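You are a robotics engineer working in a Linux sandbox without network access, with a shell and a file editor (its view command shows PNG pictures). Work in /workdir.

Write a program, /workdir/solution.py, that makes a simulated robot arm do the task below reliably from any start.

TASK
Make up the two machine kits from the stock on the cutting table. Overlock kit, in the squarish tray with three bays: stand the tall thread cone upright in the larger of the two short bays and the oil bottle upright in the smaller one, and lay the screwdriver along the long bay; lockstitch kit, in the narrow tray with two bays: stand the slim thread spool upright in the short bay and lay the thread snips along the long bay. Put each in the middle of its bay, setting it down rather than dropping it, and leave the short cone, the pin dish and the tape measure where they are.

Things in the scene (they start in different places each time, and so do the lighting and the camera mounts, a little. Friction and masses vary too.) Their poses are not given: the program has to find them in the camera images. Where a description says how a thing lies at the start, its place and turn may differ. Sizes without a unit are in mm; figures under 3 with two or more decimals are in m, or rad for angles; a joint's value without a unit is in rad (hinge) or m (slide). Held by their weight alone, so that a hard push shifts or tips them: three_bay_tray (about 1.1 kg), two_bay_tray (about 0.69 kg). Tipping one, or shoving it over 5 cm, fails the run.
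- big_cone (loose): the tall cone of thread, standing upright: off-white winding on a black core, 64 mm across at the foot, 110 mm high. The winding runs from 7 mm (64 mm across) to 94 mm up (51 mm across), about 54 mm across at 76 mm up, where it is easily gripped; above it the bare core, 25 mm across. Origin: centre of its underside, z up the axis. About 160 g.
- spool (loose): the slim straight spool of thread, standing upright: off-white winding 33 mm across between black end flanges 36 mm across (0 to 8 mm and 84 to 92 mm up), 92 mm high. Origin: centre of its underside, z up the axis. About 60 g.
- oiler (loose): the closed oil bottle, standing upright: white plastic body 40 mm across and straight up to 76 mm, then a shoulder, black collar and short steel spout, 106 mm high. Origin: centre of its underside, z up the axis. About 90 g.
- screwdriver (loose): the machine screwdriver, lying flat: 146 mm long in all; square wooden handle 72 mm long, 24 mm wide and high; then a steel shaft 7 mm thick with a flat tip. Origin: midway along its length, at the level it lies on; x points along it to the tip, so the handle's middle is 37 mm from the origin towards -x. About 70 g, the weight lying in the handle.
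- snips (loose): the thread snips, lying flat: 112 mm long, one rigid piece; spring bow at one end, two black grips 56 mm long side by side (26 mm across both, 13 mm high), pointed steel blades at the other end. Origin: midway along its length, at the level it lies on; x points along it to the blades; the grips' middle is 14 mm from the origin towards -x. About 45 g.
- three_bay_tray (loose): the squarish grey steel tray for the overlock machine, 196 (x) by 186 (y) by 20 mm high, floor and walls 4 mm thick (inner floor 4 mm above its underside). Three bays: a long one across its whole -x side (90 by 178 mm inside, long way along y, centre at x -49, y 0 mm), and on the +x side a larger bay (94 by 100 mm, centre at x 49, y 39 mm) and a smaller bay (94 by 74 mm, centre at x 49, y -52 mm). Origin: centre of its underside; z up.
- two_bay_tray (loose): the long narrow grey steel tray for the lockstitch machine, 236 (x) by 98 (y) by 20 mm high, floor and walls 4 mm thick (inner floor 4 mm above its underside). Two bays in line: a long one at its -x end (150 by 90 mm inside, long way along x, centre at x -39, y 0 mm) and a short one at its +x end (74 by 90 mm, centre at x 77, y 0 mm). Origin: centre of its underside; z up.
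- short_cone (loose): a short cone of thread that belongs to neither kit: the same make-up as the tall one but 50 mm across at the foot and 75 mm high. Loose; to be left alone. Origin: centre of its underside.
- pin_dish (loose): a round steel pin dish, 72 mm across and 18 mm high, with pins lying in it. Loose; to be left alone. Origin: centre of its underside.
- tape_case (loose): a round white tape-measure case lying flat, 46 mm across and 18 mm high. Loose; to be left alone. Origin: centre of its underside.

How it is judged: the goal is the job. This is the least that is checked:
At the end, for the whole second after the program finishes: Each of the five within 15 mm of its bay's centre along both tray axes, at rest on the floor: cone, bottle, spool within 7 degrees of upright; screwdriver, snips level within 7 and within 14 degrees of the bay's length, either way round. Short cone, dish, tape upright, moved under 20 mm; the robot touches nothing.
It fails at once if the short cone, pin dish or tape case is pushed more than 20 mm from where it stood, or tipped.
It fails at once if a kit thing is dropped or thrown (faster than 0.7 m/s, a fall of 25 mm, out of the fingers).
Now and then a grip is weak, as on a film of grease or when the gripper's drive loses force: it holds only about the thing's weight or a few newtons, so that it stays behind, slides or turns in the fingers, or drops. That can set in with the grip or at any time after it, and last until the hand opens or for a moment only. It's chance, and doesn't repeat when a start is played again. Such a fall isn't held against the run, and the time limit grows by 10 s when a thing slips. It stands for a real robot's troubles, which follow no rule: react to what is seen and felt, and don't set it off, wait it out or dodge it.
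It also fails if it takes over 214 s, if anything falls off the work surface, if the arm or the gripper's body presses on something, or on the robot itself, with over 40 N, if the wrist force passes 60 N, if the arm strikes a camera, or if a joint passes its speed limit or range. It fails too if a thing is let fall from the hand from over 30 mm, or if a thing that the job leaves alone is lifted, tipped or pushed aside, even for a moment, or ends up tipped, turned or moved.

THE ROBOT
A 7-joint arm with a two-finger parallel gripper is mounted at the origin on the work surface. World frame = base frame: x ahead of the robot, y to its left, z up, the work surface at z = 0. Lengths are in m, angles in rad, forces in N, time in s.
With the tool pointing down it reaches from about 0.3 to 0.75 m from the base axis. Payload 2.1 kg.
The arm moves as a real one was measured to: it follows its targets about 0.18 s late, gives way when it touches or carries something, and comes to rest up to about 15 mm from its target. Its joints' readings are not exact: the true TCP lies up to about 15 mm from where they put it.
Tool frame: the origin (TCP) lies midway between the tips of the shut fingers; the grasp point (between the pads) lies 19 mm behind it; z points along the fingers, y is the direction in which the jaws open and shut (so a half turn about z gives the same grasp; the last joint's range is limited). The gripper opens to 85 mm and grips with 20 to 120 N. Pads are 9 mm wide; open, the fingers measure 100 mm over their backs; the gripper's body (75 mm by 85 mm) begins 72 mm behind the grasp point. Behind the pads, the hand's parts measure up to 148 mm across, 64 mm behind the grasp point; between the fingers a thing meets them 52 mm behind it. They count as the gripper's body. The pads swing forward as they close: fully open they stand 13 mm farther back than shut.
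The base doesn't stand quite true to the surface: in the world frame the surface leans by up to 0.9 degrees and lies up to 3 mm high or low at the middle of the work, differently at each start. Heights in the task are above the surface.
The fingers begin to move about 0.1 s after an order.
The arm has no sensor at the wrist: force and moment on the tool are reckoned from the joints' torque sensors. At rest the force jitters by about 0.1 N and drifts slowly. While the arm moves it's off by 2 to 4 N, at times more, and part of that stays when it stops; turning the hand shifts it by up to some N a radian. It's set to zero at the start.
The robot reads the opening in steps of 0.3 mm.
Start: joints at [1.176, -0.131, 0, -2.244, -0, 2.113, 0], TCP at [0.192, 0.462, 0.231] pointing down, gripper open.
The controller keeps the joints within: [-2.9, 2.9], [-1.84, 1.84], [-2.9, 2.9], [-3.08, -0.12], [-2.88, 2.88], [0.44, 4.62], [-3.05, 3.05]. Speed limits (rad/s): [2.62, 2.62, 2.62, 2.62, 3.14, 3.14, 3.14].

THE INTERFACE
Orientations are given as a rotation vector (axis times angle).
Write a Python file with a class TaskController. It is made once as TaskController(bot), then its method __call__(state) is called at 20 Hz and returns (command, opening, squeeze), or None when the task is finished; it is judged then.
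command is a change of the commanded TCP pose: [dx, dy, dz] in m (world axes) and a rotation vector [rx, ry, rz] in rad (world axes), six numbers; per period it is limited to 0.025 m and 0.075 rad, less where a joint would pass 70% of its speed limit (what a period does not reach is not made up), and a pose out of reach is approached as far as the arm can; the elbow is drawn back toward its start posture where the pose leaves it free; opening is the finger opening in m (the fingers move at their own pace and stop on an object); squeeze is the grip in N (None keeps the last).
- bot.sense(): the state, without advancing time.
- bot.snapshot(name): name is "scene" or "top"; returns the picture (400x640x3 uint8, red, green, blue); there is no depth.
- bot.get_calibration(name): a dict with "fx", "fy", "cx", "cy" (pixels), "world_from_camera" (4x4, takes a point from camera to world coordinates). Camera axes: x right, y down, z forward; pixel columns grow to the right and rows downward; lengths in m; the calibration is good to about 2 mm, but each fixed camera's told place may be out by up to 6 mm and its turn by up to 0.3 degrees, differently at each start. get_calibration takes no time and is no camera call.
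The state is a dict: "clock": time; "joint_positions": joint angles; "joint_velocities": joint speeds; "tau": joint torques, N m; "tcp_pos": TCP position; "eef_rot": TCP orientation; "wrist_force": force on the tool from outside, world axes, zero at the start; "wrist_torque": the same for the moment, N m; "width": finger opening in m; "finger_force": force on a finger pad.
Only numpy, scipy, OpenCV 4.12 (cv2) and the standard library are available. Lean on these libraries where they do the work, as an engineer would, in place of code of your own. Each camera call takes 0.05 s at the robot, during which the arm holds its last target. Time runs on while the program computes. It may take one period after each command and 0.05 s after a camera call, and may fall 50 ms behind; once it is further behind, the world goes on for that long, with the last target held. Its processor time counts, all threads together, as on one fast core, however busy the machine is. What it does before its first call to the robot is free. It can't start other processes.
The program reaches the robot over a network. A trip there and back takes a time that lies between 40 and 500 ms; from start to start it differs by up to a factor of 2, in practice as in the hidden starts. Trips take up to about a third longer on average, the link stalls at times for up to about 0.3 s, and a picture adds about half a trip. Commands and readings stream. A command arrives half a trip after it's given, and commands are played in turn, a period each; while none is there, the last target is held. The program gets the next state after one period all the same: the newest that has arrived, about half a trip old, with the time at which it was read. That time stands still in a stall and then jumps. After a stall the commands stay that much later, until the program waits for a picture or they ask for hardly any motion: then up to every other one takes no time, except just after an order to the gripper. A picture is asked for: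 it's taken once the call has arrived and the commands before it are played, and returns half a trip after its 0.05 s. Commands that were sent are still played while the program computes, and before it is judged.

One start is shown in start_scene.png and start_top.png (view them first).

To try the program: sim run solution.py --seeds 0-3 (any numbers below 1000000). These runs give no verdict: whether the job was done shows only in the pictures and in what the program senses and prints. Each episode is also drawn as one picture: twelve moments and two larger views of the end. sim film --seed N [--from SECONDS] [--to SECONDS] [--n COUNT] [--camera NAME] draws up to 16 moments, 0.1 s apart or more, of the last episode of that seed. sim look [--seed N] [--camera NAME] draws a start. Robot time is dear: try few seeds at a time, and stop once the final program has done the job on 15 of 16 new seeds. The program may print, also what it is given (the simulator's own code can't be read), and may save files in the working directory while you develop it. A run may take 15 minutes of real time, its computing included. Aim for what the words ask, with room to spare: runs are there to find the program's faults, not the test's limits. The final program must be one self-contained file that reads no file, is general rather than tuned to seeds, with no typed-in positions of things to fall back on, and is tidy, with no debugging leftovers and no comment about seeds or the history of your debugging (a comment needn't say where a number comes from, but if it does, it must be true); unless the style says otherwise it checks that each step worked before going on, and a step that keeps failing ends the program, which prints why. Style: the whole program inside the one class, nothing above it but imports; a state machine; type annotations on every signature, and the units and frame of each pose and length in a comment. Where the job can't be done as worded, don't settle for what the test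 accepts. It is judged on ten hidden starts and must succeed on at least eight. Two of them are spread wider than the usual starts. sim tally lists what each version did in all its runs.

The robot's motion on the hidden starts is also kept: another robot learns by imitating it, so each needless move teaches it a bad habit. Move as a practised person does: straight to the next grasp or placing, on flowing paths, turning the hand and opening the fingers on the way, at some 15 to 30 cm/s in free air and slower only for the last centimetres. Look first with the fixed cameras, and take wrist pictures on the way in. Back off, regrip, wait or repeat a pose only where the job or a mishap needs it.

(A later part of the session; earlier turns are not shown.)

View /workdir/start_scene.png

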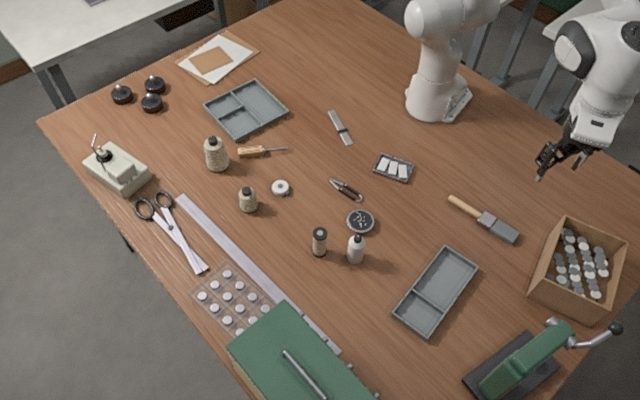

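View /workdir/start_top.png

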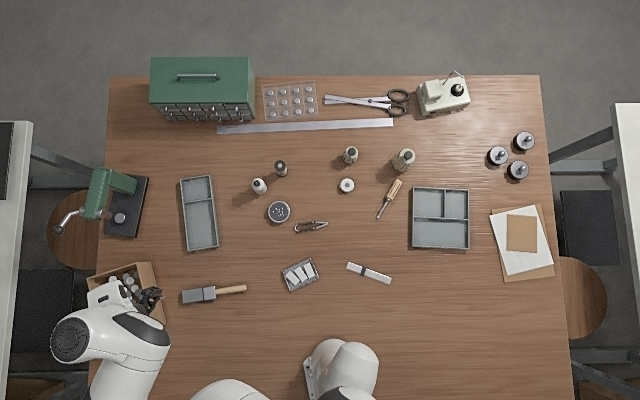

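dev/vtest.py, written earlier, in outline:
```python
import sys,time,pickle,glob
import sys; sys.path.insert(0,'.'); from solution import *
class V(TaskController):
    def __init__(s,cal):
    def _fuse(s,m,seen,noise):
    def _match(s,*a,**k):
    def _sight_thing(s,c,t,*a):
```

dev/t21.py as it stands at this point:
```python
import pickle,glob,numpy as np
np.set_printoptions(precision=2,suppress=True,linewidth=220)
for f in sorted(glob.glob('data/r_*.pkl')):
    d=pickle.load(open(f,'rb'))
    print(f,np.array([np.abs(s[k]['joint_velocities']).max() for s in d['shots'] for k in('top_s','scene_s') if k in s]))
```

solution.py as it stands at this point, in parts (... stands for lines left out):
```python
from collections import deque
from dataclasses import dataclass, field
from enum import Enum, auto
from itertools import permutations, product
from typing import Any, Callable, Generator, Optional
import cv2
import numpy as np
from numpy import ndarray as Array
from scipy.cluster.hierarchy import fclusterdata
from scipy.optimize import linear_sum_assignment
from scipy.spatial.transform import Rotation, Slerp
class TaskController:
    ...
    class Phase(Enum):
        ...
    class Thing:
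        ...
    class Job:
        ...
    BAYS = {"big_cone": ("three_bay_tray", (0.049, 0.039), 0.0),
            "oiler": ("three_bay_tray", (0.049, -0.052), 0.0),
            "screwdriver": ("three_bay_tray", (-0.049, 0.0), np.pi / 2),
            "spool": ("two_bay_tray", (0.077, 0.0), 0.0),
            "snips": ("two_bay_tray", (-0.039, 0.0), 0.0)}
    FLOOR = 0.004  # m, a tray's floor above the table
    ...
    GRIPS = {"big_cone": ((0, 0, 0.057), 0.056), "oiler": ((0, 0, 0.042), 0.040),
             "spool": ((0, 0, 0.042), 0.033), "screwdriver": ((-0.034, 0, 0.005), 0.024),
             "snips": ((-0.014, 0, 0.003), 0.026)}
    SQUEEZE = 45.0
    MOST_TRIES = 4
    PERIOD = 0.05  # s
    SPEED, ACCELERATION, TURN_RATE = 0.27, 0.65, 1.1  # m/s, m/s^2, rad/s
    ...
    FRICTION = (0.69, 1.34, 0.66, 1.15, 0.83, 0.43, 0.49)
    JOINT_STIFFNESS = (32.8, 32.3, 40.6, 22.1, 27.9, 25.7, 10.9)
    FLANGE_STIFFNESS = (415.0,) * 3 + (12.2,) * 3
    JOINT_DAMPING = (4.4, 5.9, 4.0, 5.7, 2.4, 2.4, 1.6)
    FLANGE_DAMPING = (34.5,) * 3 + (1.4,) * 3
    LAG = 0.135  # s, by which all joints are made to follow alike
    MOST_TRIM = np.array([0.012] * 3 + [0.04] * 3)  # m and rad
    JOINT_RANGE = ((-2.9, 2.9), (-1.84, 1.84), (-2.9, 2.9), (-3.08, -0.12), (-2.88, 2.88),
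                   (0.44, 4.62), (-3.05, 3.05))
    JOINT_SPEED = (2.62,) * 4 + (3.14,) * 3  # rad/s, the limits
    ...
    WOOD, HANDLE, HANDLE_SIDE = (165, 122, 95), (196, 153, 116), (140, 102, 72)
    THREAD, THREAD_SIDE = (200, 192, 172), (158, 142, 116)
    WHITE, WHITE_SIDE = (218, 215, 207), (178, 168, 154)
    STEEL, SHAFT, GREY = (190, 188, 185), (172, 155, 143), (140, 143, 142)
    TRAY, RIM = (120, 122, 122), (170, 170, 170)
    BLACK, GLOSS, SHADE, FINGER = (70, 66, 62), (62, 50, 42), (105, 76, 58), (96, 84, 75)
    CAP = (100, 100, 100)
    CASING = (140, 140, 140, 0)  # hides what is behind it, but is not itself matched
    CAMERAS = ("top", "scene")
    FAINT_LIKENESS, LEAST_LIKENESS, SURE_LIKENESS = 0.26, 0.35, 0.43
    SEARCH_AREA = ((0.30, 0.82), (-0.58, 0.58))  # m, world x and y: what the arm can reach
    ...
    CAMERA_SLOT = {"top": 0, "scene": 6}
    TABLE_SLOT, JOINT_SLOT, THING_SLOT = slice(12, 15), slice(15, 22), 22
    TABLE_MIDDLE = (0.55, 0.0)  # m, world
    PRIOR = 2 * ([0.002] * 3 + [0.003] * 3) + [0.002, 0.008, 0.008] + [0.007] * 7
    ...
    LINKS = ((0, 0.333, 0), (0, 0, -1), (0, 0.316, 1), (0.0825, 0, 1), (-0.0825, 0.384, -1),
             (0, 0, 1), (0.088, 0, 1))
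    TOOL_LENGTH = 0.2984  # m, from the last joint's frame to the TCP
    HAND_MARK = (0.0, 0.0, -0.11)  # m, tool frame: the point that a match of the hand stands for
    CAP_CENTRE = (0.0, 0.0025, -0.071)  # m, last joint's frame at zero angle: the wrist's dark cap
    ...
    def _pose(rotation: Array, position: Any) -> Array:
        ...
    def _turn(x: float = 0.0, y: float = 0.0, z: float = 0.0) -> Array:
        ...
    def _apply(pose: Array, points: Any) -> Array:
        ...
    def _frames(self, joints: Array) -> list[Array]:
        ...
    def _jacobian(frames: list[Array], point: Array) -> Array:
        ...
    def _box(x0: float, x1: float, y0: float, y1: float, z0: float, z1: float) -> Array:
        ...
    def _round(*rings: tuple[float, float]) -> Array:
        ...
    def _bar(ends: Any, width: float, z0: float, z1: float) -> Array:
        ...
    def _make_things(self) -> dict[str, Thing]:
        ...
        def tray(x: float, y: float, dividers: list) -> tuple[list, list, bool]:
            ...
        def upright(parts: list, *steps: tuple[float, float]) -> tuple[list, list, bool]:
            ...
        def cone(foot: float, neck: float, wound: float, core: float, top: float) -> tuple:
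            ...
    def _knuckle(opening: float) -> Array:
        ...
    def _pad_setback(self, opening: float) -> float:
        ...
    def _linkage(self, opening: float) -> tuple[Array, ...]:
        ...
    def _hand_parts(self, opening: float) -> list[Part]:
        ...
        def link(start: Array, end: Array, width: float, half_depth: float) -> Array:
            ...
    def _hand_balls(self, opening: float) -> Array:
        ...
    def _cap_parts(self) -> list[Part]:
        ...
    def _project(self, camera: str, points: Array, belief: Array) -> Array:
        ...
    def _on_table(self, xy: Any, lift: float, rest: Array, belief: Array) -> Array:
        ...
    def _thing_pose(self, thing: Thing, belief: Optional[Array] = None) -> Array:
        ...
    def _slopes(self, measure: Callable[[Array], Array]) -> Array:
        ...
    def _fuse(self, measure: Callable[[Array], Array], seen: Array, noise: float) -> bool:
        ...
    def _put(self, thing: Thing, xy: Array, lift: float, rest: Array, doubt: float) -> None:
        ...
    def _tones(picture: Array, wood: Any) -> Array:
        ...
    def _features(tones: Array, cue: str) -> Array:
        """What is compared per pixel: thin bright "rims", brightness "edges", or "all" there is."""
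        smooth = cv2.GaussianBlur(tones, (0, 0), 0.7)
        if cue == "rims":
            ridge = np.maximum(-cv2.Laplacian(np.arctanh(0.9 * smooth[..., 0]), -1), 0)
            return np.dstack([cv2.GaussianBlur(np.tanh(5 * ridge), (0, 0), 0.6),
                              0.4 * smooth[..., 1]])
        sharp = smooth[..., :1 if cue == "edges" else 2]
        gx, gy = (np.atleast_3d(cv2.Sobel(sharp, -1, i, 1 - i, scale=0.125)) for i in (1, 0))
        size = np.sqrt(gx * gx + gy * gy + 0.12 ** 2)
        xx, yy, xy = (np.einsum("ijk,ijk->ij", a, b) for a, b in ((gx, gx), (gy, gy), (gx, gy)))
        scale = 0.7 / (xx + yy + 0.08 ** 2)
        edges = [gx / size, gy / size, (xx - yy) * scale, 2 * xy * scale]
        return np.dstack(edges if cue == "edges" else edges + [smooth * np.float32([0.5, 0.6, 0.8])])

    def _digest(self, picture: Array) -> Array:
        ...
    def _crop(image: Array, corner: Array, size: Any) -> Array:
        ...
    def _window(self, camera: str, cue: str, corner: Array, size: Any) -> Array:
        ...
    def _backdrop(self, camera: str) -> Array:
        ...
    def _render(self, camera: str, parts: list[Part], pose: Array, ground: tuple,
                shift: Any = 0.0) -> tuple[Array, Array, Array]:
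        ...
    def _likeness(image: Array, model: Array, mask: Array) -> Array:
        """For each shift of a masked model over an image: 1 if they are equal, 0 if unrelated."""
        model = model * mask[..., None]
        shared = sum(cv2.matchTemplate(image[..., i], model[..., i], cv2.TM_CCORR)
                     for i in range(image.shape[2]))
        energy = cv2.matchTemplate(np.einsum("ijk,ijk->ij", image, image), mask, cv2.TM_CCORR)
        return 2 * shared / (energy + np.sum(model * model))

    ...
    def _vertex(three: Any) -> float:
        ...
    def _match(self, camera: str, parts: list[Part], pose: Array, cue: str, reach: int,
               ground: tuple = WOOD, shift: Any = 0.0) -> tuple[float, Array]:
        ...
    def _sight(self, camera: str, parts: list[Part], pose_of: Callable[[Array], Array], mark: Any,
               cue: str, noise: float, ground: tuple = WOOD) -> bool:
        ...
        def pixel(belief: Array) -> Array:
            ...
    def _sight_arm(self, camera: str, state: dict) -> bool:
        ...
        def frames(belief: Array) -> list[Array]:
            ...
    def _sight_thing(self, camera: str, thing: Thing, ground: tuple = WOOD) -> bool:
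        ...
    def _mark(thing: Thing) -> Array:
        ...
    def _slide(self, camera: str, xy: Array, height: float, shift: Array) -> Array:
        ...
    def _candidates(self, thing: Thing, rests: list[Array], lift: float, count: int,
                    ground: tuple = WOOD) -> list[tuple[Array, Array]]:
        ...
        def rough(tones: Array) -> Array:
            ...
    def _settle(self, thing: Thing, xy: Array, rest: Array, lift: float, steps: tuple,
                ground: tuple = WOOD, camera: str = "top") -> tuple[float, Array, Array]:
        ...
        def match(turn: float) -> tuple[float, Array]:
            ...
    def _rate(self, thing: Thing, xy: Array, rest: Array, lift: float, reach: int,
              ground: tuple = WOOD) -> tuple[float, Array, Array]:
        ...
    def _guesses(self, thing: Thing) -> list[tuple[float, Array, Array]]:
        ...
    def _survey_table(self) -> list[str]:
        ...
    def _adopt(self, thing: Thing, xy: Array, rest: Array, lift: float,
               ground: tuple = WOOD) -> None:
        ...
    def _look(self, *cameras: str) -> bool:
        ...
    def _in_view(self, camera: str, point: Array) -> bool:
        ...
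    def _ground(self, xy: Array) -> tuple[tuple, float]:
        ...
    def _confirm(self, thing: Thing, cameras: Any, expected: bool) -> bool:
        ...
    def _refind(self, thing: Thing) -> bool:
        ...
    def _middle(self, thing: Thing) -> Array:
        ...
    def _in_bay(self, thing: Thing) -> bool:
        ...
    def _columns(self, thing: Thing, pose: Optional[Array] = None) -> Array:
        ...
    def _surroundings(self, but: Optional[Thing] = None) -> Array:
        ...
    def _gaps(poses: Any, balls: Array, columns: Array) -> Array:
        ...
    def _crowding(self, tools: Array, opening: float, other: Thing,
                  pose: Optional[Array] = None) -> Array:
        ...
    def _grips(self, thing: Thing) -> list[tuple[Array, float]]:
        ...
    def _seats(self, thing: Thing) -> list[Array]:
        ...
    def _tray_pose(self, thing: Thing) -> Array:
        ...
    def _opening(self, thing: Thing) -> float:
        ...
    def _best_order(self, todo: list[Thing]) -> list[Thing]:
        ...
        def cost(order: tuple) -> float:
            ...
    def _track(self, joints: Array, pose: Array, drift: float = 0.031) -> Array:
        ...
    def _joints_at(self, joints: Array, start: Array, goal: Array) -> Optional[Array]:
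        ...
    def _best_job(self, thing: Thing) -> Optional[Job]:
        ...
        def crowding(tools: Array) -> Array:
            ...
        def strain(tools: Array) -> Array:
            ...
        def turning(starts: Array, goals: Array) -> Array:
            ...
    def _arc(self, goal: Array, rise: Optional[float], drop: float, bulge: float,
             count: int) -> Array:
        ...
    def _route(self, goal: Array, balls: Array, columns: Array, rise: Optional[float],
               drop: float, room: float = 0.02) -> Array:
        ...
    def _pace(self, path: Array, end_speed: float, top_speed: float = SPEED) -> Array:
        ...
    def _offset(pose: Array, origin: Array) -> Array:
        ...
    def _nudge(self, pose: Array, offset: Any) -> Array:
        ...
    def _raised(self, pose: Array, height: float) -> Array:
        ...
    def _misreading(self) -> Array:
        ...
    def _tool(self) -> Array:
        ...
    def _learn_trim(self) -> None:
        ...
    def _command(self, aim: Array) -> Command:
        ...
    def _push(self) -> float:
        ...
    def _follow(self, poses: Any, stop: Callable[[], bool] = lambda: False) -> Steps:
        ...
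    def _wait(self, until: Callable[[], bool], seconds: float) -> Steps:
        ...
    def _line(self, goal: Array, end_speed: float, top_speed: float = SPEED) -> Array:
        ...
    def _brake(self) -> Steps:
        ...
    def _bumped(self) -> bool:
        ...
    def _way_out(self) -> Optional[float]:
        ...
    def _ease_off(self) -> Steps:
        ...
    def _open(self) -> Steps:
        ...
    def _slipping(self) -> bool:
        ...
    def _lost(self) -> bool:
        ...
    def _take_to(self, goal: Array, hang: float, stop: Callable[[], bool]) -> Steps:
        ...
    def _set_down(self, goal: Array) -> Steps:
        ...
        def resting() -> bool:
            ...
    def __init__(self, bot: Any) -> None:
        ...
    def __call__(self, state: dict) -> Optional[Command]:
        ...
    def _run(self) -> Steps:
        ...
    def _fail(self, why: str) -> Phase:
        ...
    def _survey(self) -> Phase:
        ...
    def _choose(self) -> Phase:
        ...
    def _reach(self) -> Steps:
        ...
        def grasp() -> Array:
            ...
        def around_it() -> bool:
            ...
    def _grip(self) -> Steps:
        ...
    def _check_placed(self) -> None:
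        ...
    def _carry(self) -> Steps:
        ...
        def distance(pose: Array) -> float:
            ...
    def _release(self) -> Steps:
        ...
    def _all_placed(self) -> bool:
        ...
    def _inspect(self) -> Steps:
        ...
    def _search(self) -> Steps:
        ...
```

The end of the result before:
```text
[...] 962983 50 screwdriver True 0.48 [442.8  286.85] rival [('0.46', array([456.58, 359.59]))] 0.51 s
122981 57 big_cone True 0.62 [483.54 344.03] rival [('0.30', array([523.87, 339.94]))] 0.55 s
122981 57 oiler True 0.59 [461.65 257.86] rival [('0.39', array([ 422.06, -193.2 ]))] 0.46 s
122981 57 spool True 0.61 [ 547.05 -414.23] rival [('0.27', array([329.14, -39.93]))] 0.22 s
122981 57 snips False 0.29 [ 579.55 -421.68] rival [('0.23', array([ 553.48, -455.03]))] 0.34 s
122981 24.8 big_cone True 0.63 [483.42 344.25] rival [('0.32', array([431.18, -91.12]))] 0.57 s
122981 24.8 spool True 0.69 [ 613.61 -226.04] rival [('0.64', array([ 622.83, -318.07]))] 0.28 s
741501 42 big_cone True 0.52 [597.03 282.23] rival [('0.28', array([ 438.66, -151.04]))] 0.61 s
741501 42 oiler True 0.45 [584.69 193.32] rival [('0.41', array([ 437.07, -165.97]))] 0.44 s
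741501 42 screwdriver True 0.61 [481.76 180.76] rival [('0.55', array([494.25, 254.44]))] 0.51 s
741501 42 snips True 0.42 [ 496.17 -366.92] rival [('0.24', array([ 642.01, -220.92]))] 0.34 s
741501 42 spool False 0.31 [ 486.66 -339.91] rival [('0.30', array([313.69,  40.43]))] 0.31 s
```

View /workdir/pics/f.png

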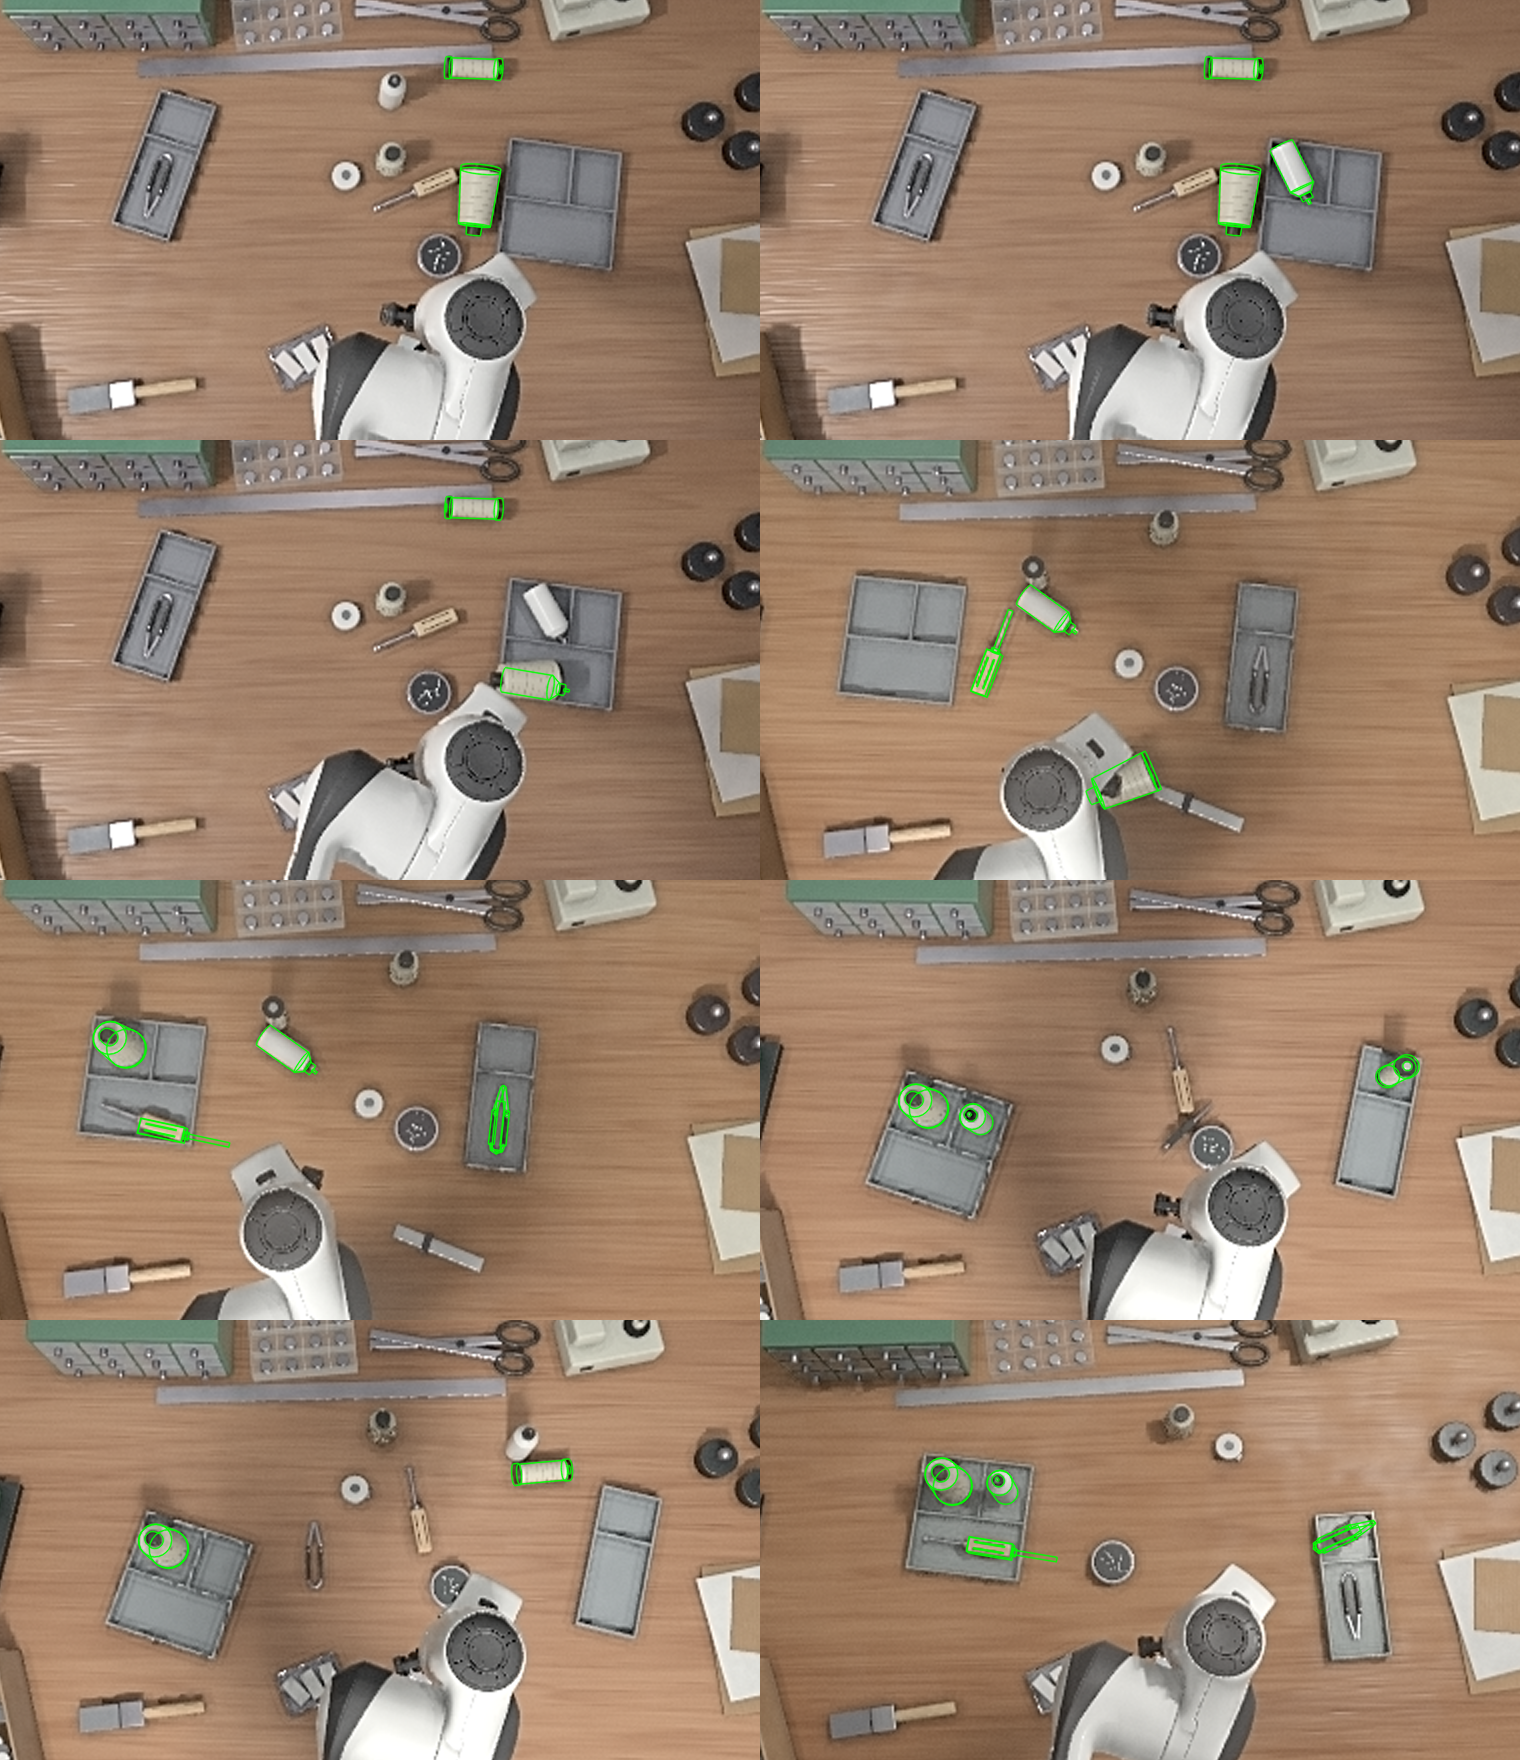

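```bash
cd /workdir && export OPENBLAS_NUM_THREADS=1 && cat > dev/t25.py <<'E'
import sys; sys.path.insert(0,'dev')
from vtest import *
def lik(w):
    def f(image,model,mask):
        model=model*mask[...,None]
        shared=sum(cv2.matchTemplate(image[...,i],model[...,i],cv2.TM_CCORR) for i in range(image.shape[2]))
        e=cv2.matchTemplate(np.einsum("ijk,ijk->ij",image,image),mask,cv2.TM_CCORR); m=np.sum(model*model)
        return 2*shared/(w*e+(2-w)*m)
    return f
cases=[]
for f in sorted(glob.glob('data/r_*.pkl')):
    d=pickle.load(open(f,'rb')); v=V(d['cal']); s=d['shots'][0]
    v.pictures={n:v._digest(s[n]) for n in v.CAMERAS}; v._survey_table(); v.backdrops={c:v._backdrop(c) for c in v.CAMERAS}
    t=v.things['screwdriver']; cases.append(('wood',v,v.pictures,t,v._thing_pose(t),v.WOOD,-.037))
    if f[7:-4] in('122981','950039','962983'):
        for T,n in {'950039':[(35,'oiler'),(35,'big_cone')],'962983':[(31,'oiler'),(31,'big_cone')],'122981':[]}[f[7:-4]]:
            s=min((s for s in d['shots'] if 'top' in s),key=lambda s:abs(s['top_s']['clock']-T)); v.pictures={n:v._digest(s[n]) for n in v.CAMERAS}
            t=v.things[n]; v._refind(t); cases.append((n,v,v.pictures,t,v._thing_pose(t),v._ground(v._middle(t)[:2])[0],.045))
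        continue
    rel=min(l['state']['clock'] for l in d['log'] if l['phase']=='RELEASE' and l['thing']=='screwdriver')
    for s in d['shots'][1:]:
        if 'top' not in s or s['top_s']['clock']<rel+1.2: continue
        v.state=s['top_s']; P=[v._tray_pose(t)@S for S in v._seats(t)]
        if all(v._in_view(c,P[0][:3,3]) for c in v.CAMERAS):
            v.pictures={n:v._digest(s[n]) for n in v.CAMERAS}
            P=max(P,key=lambda p:v._match('top',t.parts,p,'all',4,v.GREY)[0]); cases.append(('tray',v,v.pictures,t,P,v.GREY,-.037)); break
for name,col in(('now',None),('grey',(140,134,128)),('dark',(125,118,112)),('mid',(155,143,135))):
  for w in(1,.5,0):
    R={}
    for kind,v,pics,t,P,g,c in cases:
        v.pictures=pics; v._likeness=lik(w)
        parts=[(a,col if col and b==v.SHAFT else b) for a,b in t.parts]
        F=v._pose(v._turn(z=np.pi),(2*c,0,0)) if t.turns else v._pose(v._turn(x=np.pi),(0,0,2*c))
        sc=[.6*v._match('top',parts,p,'all',5,g)[0]+.4*v._match('scene',parts,p,'all',5,g)[0] for p in(P,P@F)]
        R.setdefault(kind,[]).append((sc[0],sc[0]-sc[1]))
    print(name,w,{k:(np.min(r,0),np.mean(r,0)) for k,r in R.items()})
E
python3 dev/t25.py | sed 's/array//g'
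```

```text
now 1 {'wood': (([0.57, 0.14]), ([0.63, 0.23])), 'tray': (([ 0.48, -0.09]), ([ 0.51, -0.02])), 'oiler': (([0.69, 0.03]), ([0.69, 0.04])), 'big_cone': (([ 0.06, -0.04]), ([0.3 , 0.03]))}
now 0.5 {'wood': (([0.64, 0.2 ]), ([0.72, 0.29])), 'tray': (([ 0.51, -0.05]), ([0.54, 0.  ])), 'oiler': (([0.74, 0.03]), ([0.74, 0.05])), 'big_cone': (([ 0.04, -0.03]), ([0.31, 0.04]))}
now 0 {'wood': (([0.7 , 0.21]), ([0.83, 0.39])), 'tray': (([ 0.53, -0.01]), ([0.58, 0.03])), 'oiler': (([0.79, 0.04]), ([0.79, 0.06])), 'big_cone': (([ 0.03, -0.02]), ([0.33, 0.04]))}
grey 1 {'wood': (([0.58, 0.14]), ([0.63, 0.22])), 'tray': (([ 0.45, -0.08]), ([ 0.52, -0.05])), 'oiler': (([0.69, 0.03]), ([0.69, 0.04])), 'big_cone': (([ 0.06, -0.04]), ([0.3 , 0.03]))}
grey 0.5 {'wood': (([0.68, 0.22]), ([0.73, 0.29])), 'tray': (([ 0.48, -0.04]), ([ 0.57, -0.02])), 'oiler': (([0.74, 0.03]), ([0.74, 0.05])), 'big_cone': (([ 0.04, -0.03]), ([0.31, 0.04]))}
grey 0 {'wood': (([0.75, 0.23]), ([0.87, 0.39])), 'tray': (([ 0.53, -0.01]), ([0.63, 0.01])), 'oiler': (([0.79, 0.04]), ([0.79, 0.06])), 'big_cone': (([ 0.03, -0.02]), ([0.33, 0.04]))}
dark 1 {'wood': (([0.55, 0.1 ]), ([0.59, 0.15])), 'tray': (([ 0.43, -0.06]), ([ 0.51, -0.02])), 'oiler': (([0.69, 0.03]), ([0.69, 0.04])), 'big_cone': (([ 0.06, -0.04]), ([0.3 , 0.03]))}
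dark 0.5 {'wood': (([0.65, 0.17]), ([0.69, 0.22])), 'tray': (([ 0.45, -0.02]), ([0.54, 0.01])), 'oiler': (([0.74, 0.03]), ([0.74, 0.05])), 'big_cone': (([ 0.04, -0.03]), ([0.31, 0.04]))}
dark 0 {'wood': (([0.77, 0.23]), ([0.84, 0.32])), 'tray': (([0.48, 0.02]), ([0.58, 0.04])), 'oiler': (([0.79, 0.04]), ([0.79, 0.06])), 'big_cone': (([ 0.03, -0.02]), ([0.33, 0.04]))}
mid 1 {'wood': (([0.58, 0.14]), ([0.63, 0.22])), 'tray': (([ 0.47, -0.08]), ([ 0.52, -0.03])), 'oiler': (([0.69, 0.03]), ([0.69, 0.04])), 'big_cone': (([ 0.06, -0.04]), ([0.3 , 0.03]))}
mid 0.5 {'wood': (([0.66, 0.21]), ([0.73, 0.29])), 'tray': (([ 0.5 , -0.05]), ([ 0.56, -0.01])), 'oiler': (([0.74, 0.03]), ([0.74, 0.05])), 'big_cone': (([ 0.04, -0.03]), ([0.31, 0.04]))}
mid 0 {'wood': (([0.73, 0.22]), ([0.86, 0.39])), 'tray': (([ 0.54, -0.  ]), ([0.61, 0.02])), 'oiler': (([0.79, 0.04]), ([0.79, 0.06])), 'big_cone': (([ 0.03, -0.02]), ([0.33, 0.04]))}
```

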